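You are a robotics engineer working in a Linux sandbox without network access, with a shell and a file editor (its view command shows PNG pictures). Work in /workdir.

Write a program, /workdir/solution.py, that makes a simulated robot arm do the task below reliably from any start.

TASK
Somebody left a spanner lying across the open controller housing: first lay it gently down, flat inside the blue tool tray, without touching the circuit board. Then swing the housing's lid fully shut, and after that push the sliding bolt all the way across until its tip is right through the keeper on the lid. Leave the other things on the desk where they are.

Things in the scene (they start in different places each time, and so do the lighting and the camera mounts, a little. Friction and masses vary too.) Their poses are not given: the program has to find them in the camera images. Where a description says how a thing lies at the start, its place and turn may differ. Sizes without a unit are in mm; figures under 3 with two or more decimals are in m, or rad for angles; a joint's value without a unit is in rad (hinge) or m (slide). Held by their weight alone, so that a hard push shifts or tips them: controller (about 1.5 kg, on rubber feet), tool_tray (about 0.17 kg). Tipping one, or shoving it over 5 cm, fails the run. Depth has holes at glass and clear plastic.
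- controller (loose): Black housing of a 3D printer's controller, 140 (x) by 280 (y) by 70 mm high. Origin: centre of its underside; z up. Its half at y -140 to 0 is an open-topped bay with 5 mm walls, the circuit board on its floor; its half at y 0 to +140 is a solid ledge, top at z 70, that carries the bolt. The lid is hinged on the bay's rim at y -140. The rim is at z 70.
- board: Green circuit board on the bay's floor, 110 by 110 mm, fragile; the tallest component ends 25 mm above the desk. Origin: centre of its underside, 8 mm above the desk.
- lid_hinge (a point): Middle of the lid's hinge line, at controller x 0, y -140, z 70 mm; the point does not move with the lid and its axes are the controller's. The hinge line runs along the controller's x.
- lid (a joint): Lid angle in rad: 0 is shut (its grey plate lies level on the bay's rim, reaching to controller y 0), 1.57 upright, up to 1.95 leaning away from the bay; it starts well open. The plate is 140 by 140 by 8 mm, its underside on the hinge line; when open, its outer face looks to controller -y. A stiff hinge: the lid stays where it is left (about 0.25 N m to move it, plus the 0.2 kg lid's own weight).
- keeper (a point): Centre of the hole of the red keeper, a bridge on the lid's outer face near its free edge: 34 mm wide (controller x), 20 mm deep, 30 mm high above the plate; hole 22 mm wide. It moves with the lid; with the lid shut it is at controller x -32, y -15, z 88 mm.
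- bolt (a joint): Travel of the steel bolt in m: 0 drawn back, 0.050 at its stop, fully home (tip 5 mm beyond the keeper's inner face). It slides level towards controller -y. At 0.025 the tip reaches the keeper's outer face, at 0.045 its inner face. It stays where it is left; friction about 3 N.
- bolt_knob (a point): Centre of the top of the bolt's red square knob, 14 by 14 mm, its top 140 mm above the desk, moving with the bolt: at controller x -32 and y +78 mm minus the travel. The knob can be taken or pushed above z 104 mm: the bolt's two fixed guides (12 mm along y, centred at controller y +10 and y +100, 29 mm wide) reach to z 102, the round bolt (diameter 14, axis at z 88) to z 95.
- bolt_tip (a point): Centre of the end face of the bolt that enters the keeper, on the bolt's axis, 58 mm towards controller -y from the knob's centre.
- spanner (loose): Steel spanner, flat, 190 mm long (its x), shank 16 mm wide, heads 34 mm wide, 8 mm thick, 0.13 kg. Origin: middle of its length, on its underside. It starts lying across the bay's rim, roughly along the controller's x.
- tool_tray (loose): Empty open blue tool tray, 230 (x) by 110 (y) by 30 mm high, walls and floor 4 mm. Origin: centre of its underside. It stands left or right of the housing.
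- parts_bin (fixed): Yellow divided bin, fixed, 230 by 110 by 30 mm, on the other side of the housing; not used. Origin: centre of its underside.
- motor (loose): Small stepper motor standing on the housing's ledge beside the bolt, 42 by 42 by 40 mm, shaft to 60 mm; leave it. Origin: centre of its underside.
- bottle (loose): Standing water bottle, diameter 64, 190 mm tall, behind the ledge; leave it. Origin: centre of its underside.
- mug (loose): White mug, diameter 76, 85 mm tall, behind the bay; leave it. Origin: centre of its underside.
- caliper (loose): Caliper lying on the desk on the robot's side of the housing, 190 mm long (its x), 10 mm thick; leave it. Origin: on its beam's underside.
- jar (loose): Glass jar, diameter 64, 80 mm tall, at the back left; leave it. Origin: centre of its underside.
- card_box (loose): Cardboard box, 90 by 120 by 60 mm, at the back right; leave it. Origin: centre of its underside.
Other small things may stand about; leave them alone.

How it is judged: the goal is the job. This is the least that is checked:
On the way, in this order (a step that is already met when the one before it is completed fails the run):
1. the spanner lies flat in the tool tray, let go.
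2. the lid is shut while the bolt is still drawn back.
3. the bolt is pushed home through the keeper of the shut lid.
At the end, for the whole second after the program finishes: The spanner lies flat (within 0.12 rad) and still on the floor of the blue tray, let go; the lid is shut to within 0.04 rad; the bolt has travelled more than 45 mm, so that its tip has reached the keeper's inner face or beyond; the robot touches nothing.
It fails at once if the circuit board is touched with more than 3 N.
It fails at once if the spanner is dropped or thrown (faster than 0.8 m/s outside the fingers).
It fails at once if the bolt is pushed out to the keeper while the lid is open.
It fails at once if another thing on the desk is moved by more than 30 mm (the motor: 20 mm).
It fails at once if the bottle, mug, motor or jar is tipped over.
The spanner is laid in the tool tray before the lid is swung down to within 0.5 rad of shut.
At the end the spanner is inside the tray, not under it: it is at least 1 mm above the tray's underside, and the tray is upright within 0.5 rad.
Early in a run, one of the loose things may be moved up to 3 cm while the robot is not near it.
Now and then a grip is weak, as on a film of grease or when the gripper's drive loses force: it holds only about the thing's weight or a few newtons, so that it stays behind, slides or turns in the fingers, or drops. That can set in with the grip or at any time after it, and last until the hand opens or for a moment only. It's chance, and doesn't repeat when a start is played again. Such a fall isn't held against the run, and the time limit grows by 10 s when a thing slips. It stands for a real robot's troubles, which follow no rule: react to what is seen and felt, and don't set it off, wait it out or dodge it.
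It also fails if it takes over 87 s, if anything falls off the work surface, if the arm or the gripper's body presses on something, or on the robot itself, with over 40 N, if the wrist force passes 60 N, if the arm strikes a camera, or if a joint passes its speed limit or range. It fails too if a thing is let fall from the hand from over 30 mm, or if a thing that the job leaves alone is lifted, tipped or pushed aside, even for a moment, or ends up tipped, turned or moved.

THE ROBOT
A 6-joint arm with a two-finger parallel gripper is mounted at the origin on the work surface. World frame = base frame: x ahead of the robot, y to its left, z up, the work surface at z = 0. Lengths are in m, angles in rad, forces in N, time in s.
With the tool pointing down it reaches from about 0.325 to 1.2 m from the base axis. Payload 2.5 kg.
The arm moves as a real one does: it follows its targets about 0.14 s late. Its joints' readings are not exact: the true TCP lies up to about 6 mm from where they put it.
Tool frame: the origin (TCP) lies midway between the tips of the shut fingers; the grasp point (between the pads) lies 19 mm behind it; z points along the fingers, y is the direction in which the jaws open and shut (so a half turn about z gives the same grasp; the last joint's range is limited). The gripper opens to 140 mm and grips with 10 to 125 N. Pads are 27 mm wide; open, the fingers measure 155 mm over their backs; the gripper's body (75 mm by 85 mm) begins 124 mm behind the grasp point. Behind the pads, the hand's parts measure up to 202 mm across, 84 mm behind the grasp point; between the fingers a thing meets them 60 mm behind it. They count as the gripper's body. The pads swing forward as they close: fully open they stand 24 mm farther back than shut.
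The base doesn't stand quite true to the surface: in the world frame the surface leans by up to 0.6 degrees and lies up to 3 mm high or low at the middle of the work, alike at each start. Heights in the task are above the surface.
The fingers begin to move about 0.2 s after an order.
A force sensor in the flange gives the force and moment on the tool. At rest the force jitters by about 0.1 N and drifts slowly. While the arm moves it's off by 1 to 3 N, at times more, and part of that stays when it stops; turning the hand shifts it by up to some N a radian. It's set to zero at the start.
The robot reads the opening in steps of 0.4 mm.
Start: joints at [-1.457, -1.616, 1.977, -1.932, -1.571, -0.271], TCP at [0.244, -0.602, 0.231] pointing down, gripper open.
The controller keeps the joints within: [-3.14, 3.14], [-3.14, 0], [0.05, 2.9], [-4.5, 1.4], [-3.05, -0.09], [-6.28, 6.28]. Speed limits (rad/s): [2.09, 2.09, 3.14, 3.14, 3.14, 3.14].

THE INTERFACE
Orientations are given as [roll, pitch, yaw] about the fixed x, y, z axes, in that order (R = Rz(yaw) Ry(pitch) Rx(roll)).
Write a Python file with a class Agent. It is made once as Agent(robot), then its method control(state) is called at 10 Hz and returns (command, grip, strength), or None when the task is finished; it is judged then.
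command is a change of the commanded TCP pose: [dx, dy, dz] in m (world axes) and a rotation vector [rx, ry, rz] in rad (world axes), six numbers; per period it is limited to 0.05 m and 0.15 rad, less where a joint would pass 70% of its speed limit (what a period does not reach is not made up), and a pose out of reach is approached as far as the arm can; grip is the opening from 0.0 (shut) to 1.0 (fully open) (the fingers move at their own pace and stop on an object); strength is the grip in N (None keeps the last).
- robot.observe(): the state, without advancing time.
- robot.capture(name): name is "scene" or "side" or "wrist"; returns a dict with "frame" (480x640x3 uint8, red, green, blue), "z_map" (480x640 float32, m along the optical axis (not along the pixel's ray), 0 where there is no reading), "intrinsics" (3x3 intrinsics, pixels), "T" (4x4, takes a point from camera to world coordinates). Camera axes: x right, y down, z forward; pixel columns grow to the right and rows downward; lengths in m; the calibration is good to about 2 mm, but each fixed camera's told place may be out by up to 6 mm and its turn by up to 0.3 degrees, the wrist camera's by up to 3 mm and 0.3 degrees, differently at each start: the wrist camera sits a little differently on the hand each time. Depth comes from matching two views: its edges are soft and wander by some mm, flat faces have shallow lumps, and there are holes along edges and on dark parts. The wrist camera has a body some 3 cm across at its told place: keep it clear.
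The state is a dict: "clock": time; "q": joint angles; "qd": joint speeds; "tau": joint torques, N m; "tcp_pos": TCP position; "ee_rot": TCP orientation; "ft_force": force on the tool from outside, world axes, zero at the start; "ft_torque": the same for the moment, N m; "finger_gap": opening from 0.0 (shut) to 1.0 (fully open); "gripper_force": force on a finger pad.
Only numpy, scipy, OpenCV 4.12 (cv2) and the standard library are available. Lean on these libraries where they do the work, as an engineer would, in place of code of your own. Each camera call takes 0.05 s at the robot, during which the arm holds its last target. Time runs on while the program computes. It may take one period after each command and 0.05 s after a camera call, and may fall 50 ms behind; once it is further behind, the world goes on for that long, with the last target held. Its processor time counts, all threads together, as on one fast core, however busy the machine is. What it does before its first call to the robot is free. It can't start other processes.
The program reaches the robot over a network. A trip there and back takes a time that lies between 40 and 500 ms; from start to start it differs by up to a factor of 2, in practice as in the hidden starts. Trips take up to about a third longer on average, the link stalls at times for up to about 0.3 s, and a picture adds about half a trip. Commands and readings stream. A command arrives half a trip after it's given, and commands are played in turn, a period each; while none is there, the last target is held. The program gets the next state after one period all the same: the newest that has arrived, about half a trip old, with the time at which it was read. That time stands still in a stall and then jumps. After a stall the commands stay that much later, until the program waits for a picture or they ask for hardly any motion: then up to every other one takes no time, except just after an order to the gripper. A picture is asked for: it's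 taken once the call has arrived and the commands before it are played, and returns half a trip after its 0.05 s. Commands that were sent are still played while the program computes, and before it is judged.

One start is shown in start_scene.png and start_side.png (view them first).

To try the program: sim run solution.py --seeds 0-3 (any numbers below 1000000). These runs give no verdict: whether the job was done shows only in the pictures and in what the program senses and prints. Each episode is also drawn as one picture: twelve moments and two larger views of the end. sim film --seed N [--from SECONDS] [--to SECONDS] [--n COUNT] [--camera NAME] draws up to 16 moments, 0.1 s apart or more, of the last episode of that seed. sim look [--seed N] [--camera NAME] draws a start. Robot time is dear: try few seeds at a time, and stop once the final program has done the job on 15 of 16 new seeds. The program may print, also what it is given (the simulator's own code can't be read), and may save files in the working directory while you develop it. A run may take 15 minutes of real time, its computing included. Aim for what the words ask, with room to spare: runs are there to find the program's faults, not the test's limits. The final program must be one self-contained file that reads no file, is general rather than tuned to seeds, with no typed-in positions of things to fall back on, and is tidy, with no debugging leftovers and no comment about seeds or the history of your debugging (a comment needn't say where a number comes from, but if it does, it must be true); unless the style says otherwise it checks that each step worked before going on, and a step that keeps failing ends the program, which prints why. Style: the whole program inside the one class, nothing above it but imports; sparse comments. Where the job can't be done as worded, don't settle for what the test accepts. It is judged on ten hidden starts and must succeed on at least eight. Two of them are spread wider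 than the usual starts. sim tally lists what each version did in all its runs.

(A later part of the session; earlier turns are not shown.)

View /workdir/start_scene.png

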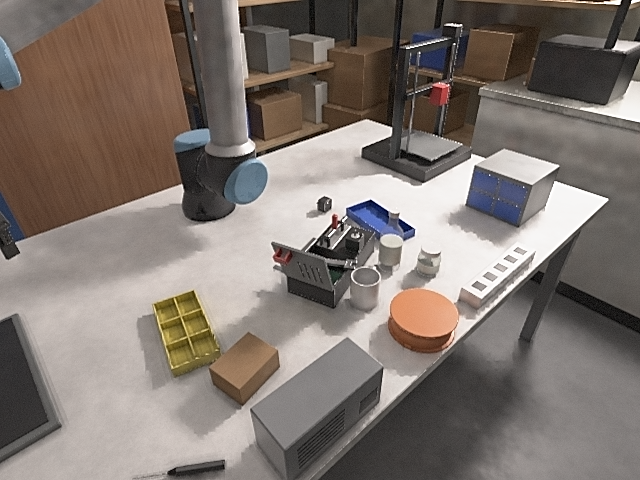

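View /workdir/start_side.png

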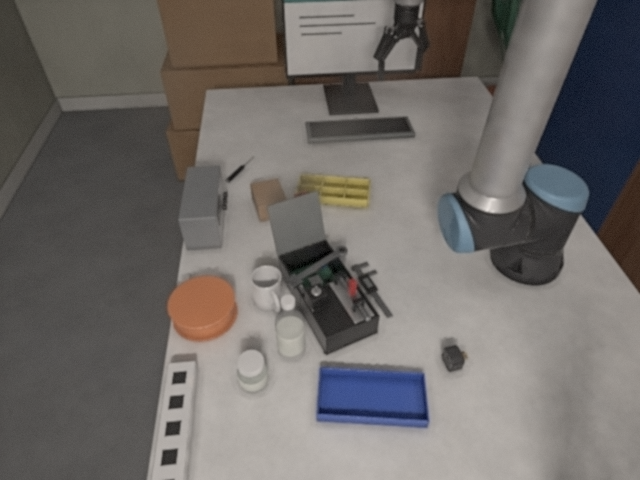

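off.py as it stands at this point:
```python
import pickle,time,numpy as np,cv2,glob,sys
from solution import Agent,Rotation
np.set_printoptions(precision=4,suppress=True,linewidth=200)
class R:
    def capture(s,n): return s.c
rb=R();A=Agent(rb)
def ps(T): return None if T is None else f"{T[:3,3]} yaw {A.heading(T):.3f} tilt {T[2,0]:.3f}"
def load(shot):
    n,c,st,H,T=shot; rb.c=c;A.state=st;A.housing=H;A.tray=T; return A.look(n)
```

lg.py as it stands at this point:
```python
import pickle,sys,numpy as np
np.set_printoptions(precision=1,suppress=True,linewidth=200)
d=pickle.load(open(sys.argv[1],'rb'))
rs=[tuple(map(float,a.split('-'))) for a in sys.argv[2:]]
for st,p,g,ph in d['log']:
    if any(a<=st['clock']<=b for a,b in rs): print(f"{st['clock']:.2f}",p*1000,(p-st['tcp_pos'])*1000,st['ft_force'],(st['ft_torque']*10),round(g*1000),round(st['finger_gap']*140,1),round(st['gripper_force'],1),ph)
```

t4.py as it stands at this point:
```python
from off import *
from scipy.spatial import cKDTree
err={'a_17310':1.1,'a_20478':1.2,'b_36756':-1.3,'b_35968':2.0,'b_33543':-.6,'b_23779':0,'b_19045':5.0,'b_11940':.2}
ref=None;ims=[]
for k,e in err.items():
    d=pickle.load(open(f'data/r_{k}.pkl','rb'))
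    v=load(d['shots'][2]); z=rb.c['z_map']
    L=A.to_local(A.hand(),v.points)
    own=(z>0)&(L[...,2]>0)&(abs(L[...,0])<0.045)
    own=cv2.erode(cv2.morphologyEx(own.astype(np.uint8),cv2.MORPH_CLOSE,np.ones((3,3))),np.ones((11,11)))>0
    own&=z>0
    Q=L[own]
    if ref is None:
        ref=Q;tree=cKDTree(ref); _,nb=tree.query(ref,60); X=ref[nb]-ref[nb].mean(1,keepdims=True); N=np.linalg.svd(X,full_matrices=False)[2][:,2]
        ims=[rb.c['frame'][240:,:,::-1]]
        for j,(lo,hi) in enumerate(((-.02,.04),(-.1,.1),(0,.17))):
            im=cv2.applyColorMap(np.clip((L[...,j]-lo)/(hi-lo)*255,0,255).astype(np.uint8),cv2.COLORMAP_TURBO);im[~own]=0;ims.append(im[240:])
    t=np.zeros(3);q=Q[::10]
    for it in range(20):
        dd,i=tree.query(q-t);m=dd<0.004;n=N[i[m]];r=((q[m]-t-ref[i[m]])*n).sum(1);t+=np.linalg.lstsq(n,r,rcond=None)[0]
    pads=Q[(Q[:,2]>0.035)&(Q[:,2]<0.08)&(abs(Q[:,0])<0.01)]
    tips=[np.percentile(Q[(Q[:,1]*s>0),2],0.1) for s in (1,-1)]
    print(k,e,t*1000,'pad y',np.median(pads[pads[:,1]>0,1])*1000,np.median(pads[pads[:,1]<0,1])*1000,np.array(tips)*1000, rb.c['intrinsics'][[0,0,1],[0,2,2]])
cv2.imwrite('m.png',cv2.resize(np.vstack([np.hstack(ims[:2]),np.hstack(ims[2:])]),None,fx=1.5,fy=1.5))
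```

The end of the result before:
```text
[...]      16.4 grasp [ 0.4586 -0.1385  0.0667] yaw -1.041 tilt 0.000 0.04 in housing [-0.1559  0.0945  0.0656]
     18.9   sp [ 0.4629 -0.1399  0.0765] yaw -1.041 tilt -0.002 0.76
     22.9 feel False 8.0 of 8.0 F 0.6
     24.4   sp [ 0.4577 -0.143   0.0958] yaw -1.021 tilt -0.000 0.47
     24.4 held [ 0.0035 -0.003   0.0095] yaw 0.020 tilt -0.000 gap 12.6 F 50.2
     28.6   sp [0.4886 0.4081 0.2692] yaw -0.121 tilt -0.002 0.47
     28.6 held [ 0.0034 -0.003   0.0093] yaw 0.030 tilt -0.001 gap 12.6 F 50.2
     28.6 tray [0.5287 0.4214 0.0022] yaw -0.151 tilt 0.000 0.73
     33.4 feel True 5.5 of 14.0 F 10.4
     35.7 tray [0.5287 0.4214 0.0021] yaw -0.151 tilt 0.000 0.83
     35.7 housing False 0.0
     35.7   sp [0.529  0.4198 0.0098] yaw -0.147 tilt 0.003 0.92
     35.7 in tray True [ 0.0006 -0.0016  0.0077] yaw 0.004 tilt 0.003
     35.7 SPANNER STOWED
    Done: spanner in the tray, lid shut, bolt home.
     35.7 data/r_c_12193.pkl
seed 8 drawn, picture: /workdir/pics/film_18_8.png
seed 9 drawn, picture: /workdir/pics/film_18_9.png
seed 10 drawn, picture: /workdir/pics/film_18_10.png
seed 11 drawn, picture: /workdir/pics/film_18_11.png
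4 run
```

```bash
cd /workdir; cat > sh.py <<'E'
from off import *
ims=[]
for a in sys.argv[1:]:
    k,idx=a.split(':'); d=pickle.load(open(f'data/r_{k}.pkl','rb'))
    for i in idx.split(','):
        mask=i[-1] if i[-1].isalpha() else None
        sh=d['shots'][int(i.rstrip('brsh'))]; v=load(sh); im=rb.c['frame'][...,::-1].copy()
        if mask=='h':
            im=cv2.applyColorMap(np.clip((v.points[...,2]+.01)/.15*255,0,255).astype(np.uint8),cv2.COLORMAP_TURBO); im[~v.valid]=0
        elif mask: im[dict(b=v.blue,r=v.red,s=v.steel)[mask]]=(0,255,0)
        cv2.putText(im,f'{k}:{i}',(5,20),0,.7,(0,255,255),2); ims.append(im)
while len(ims)%3: ims.append(ims[0]*0)
cv2.imwrite('m.png',np.vstack([np.hstack(ims[i:i+3]) for i in range(0,len(ims),3)]))
E
python3 sh.py c_12193:0r,1r,2 c_51000:5,5h c_25122:-1b,-1 c_20622:5,6,7,8,9; python3 lg.py data/r_c_25122.pkl 9.8-13.2
```

View /workdir/m.png

```text
9.89 [559.  -80.2  68.4] [ 0.   0.  -0.1] [-2.3  4.6 -0.1] [-0.3 -0.  -0.6] 0 39.9 0.0 
9.99 [559.  -80.2  68.4] [ 0.  0. -0.] [-2.2  4.4  0.3] [-0.4 -0.1 -0.5] 0 39.9 0.0 
10.09 [559.  -80.2  68.4] [-0.  0. -0.] [-2.4  4.5 -0.1] [-0.4 -0.1 -0.6] 0 37.5 0.0 
10.19 [559.  -80.2  68.4] [-0.  0. -0.] [-9.2  9.4 15.2] [12.7 19.  -0.4] 0 13.8 28.5 
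10.29 [559.  -80.2  68.4] [-0.3  0.2 -0.3] [-3.1  5.2  4.7] [ 1.1  2.5 -0.5] 0 12.6 50.5 
10.39 [559.  -80.2  69.1] [-0.3  0.2  0.5] [-2.9  5.   3.9] [ 0.2  1.1 -0.3] 0 12.6 50.5 
10.49 [559.  -80.2  71.3] [-0.2  0.1  2.7] [-2.   4.6  0.7] [-1.4 -1.5 -0.6] 0 14.2 27.4 
10.58 [559.  -80.2  74.5] [-0.1  0.1  6. ] [-2.6  4.6 -1. ] [-0.5 -0.4 -0.6] 0 14.6 22.6 
10.69 [559.  -80.2  78.4] [ 0.1 -0.   9.1] [-2.8  4.3 -1.7] [-0.4 -0.1 -0.6] 0 14.6 22.5 
10.79 [559.  -80.2  82.2] [ 0.2 -0.  11.1] [-2.9  4.5 -1.4] [-0.5 -0.1 -0.5] 0 14.6 22.5 
10.88 [559.  -80.2  85.4] [ 0.1 -0.  11.6] [-2.4  4.7 -1.8] [-0.6 -0.1 -0.6] 0 14.6 22.5 
10.99 [559.  -80.2  87.6] [ 0.1 -0.   9.9] [-2.   5.1 -1.8] [-0.6 -0.1 -0.6] 0 14.6 22.5 
11.09 [559.  -80.2  88.4] [0.1 0.  7. ] [-2.7  4.8 -1.2] [-0.5 -0.2 -0.5] 0 14.6 22.5 
11.19 [559.  -80.2  88.4] [0.  0.  3.7] [-2.4  4.7 -1.1] [-0.5 -0.1 -0.6] 0 14.6 22.5 
11.28 [559.  -80.2  88.4] [-0.   0.   1.6] [-2.   4.7 -1.2] [-0.5 -0.  -0.6] 0 14.6 22.5 
11.39 [559.  -80.2  92.6] [0.  0.  4.6] [-2.   4.3 -1.5] [-0.5 -0.1 -0.5] 0 14.6 22.5 
11.72 [559.  -80.2 104.8] [ 0.1  0.  16.5] [-2.1  4.6 -1.6] [-0.5 -0.1 -0.5] 0 14.6 22.5 
11.82 [559.  -80.2 123.7] [ 0.2 -0.1 34.6] [-2.6  4.8 -2.3] [-0.5 -0.  -0.6] 0 14.6 22.5 
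11.92 [559.  -80.2 147.7] [ 0.3 -0.1 53.7] [-2.6  4.1 -3. ] [-0.5 -0.2 -0.6] 0 14.6 22.5 
12.02 [559.  -80.2 174.2] [ 0.3 -0.1 68.8] [-2.1  4.5 -2.5] [-0.5 -0.3 -0.5] 0 14.6 22.5 
12.12 [559.  -80.2 200.7] [ 0.1 -0.  77.3] [-2.8  6.1 -3.5] [-0.5 -0.2 -0.5] 0 14.6 22.5 
12.22 [559.  -80.2 224.6] [-0.1  0.1 78.3] [-2.1  3.7 -3.2] [-0.5 -0.4 -0.6] 0 14.6 22.5 
12.32 [559.  -80.2 243.6] [-0.3  0.2 71.6] [-2.   4.8 -1.9] [-0.6 -0.3 -0.6] 0 14.6 22.5 
12.41 [559.  -80.2 255.8] [-0.4  0.2 60. ] [-3.1  4.9 -1.3] [-0.5 -0.3 -0.5] 0 14.6 22.5 
12.51 [559.  -80.2 260. ] [-0.4  0.3 40.4] [-2.   4.2 -1.7] [-0.4 -0.3 -0.4] 0 14.6 22.5 
12.61 [558.4 -78.4 260. ] [-1.   2.  20.9] [-2.5  5.3 -1.5] [-0.6 -0.3 -0.5] 0 14.6 22.5 
12.72 [556.6 -73.1 260. ] [-2.7  7.4  7.2] [-2.2  4.6 -0.1] [-0.4 -0.1 -0.6] 0 18.6 0.0 
12.82 [553.7 -64.2 260. ] [-5.5 15.9  1.6] [-2.8  4.  -0. ] [-0.7 -0.3 -0.5] 0 22.5 0.0 
12.92 [549.6 -51.9 260. ] [-8.7 25.9  0.3] [-2.1  3.6  0.2] [-0.9 -0.3 -0.4] 0 18.2 0.0 
13.02 [549.6 -51.9 260. ] [-6.9 20.6  0. ] [-1.4  3.7 -0.5] [-1.1 -0.4 -0.5] 0 0.4 0.0 
13.12 [549.6 -51.9 260. ] [-4. 12. -0.] [-2.5  3.5 -0.2] [-1.2 -0.3 -0.5] 0 0.0 0.0
```

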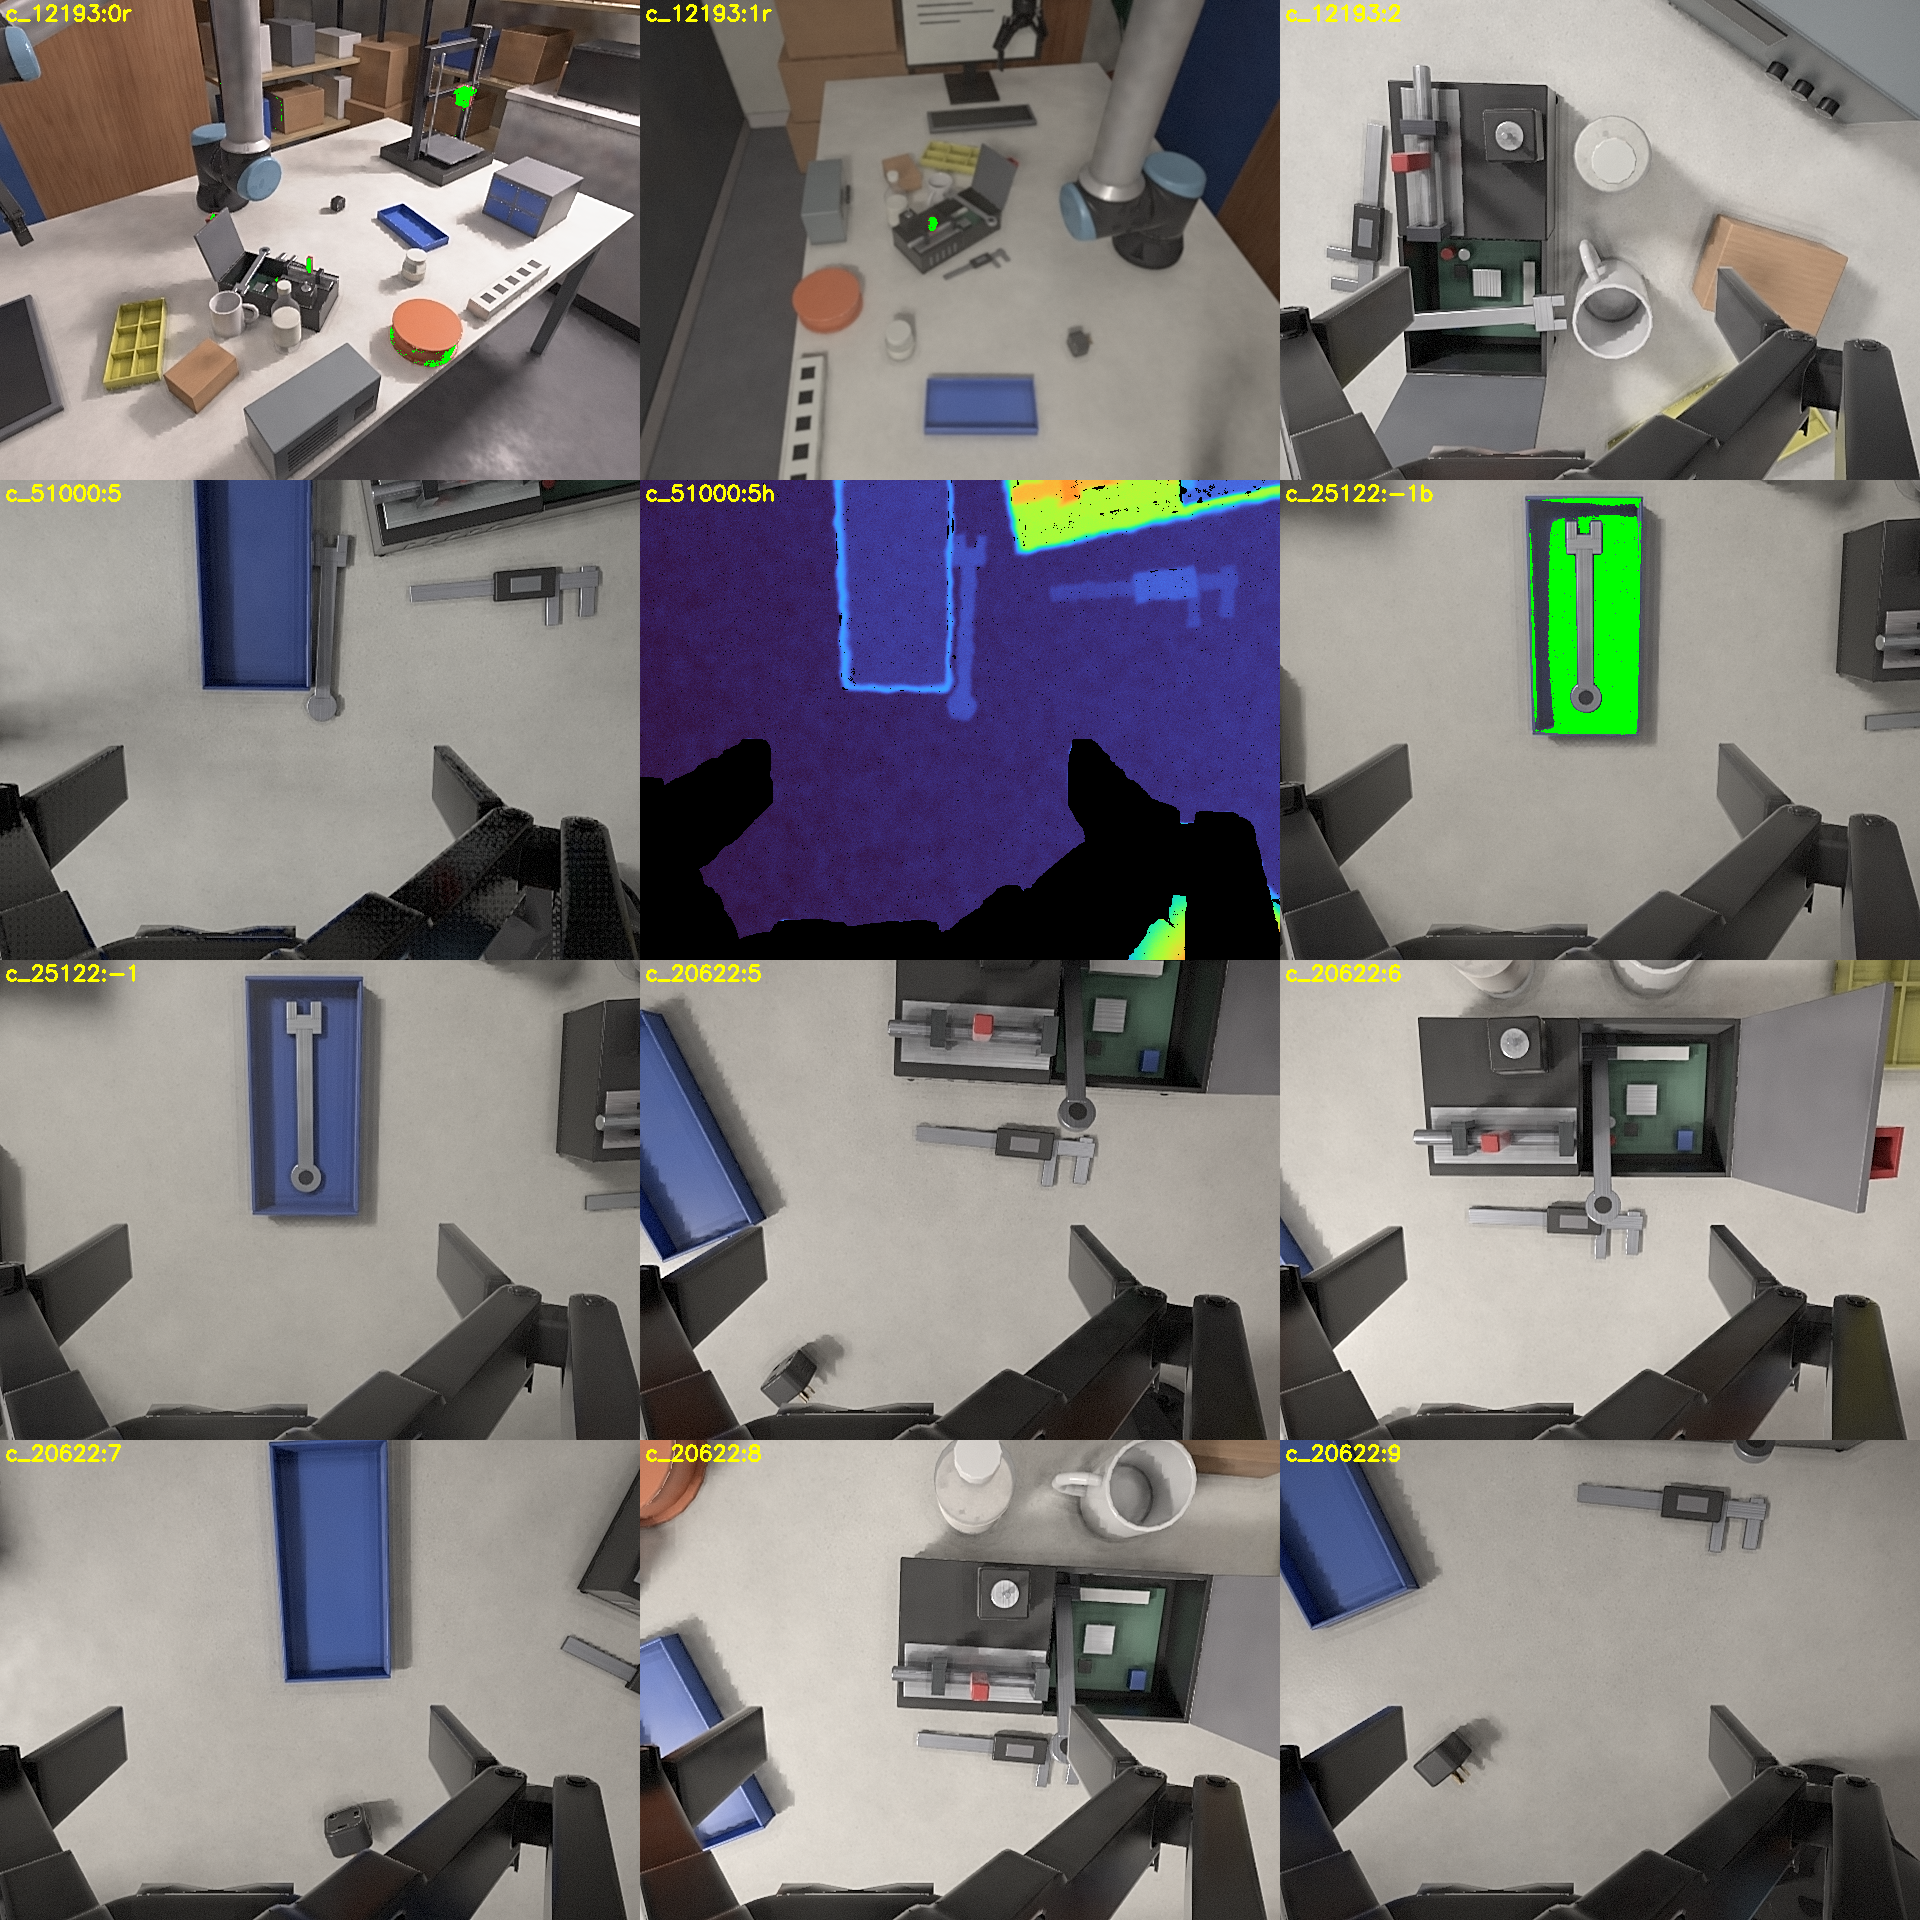

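```bash
cd /workdir; for s in $(seq 12 47); do sim look --seed $s --camera side; done > looks.txt; python3 -c "
import cv2,numpy as np
fs=[l.split()[-1] for l in open('looks.txt')]
im=[cv2.imread(f)[120:480,160:540].copy() for f in fs]
for i,m in enumerate(im): cv2.putText(m,str(12+i),(5,25),0,.9,(0,255,255),2)
cv2.imwrite('m.png',cv2.resize(np.vstack([np.hstack(im[i:i+6]) for i in range(0,36,6)]),None,fx=.85,fy=.85,interpolation=cv2.INTER_AREA))"
cat > t5.py <<'E'
from off import *
d=pickle.load(open('data/r_c_25122.pkl','rb')); v=load(d['shots'][-1]); im=cv2.blur(rb.c['frame'],(3,3))
for p in [(100,258),(100,262),(30,300),(120,330),(120,304),(120,200),(120,368),(100,600)]: print(p,im[p],cv2.cvtColor(im,cv2.COLOR_RGB2HSV)[p])
d=pickle.load(open('data/r_c_20622.pkl','rb')); v=load(d['shots'][6]); im=cv2.blur(rb.c['frame'],(3,3))
for p in [(100,318),(130,318),(170,320),(220,322),(150,200),(90,360),(120,400)]: print(p,im[p],cv2.cvtColor(im,cv2.COLOR_RGB2HSV)[p])
E
python3 t5.py
```

View /workdir/m.png

```text
(100, 258) [57 59 74] [116  59  74]
(100, 262) [59 62 79] [116  65  79]
(30, 300) [48 49 61] [118  54  61]
(120, 330) [ 75  89 140] [114 118 140]
(120, 304) [137 137 139] [120   4 139]
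(120, 200) [178 174 166] [ 20  17 178]
(120, 368) [93 92 92] [ 0  3 93]
(100, 600) [70 68 66] [15 15 70]
(100, 318) [47 46 47] [150   5  47]
(130, 318) [89 88 89] [150   3  89]
(170, 320) [106 105 107] [135   5 107]
(220, 322) [146 145 148] [130   5 148]
(150, 200) [136 135 135] [  0   2 136]
(90, 360) [177 174 170] [ 17  10 177]
(120, 400) [103 125 110] [ 70  45 125]
```

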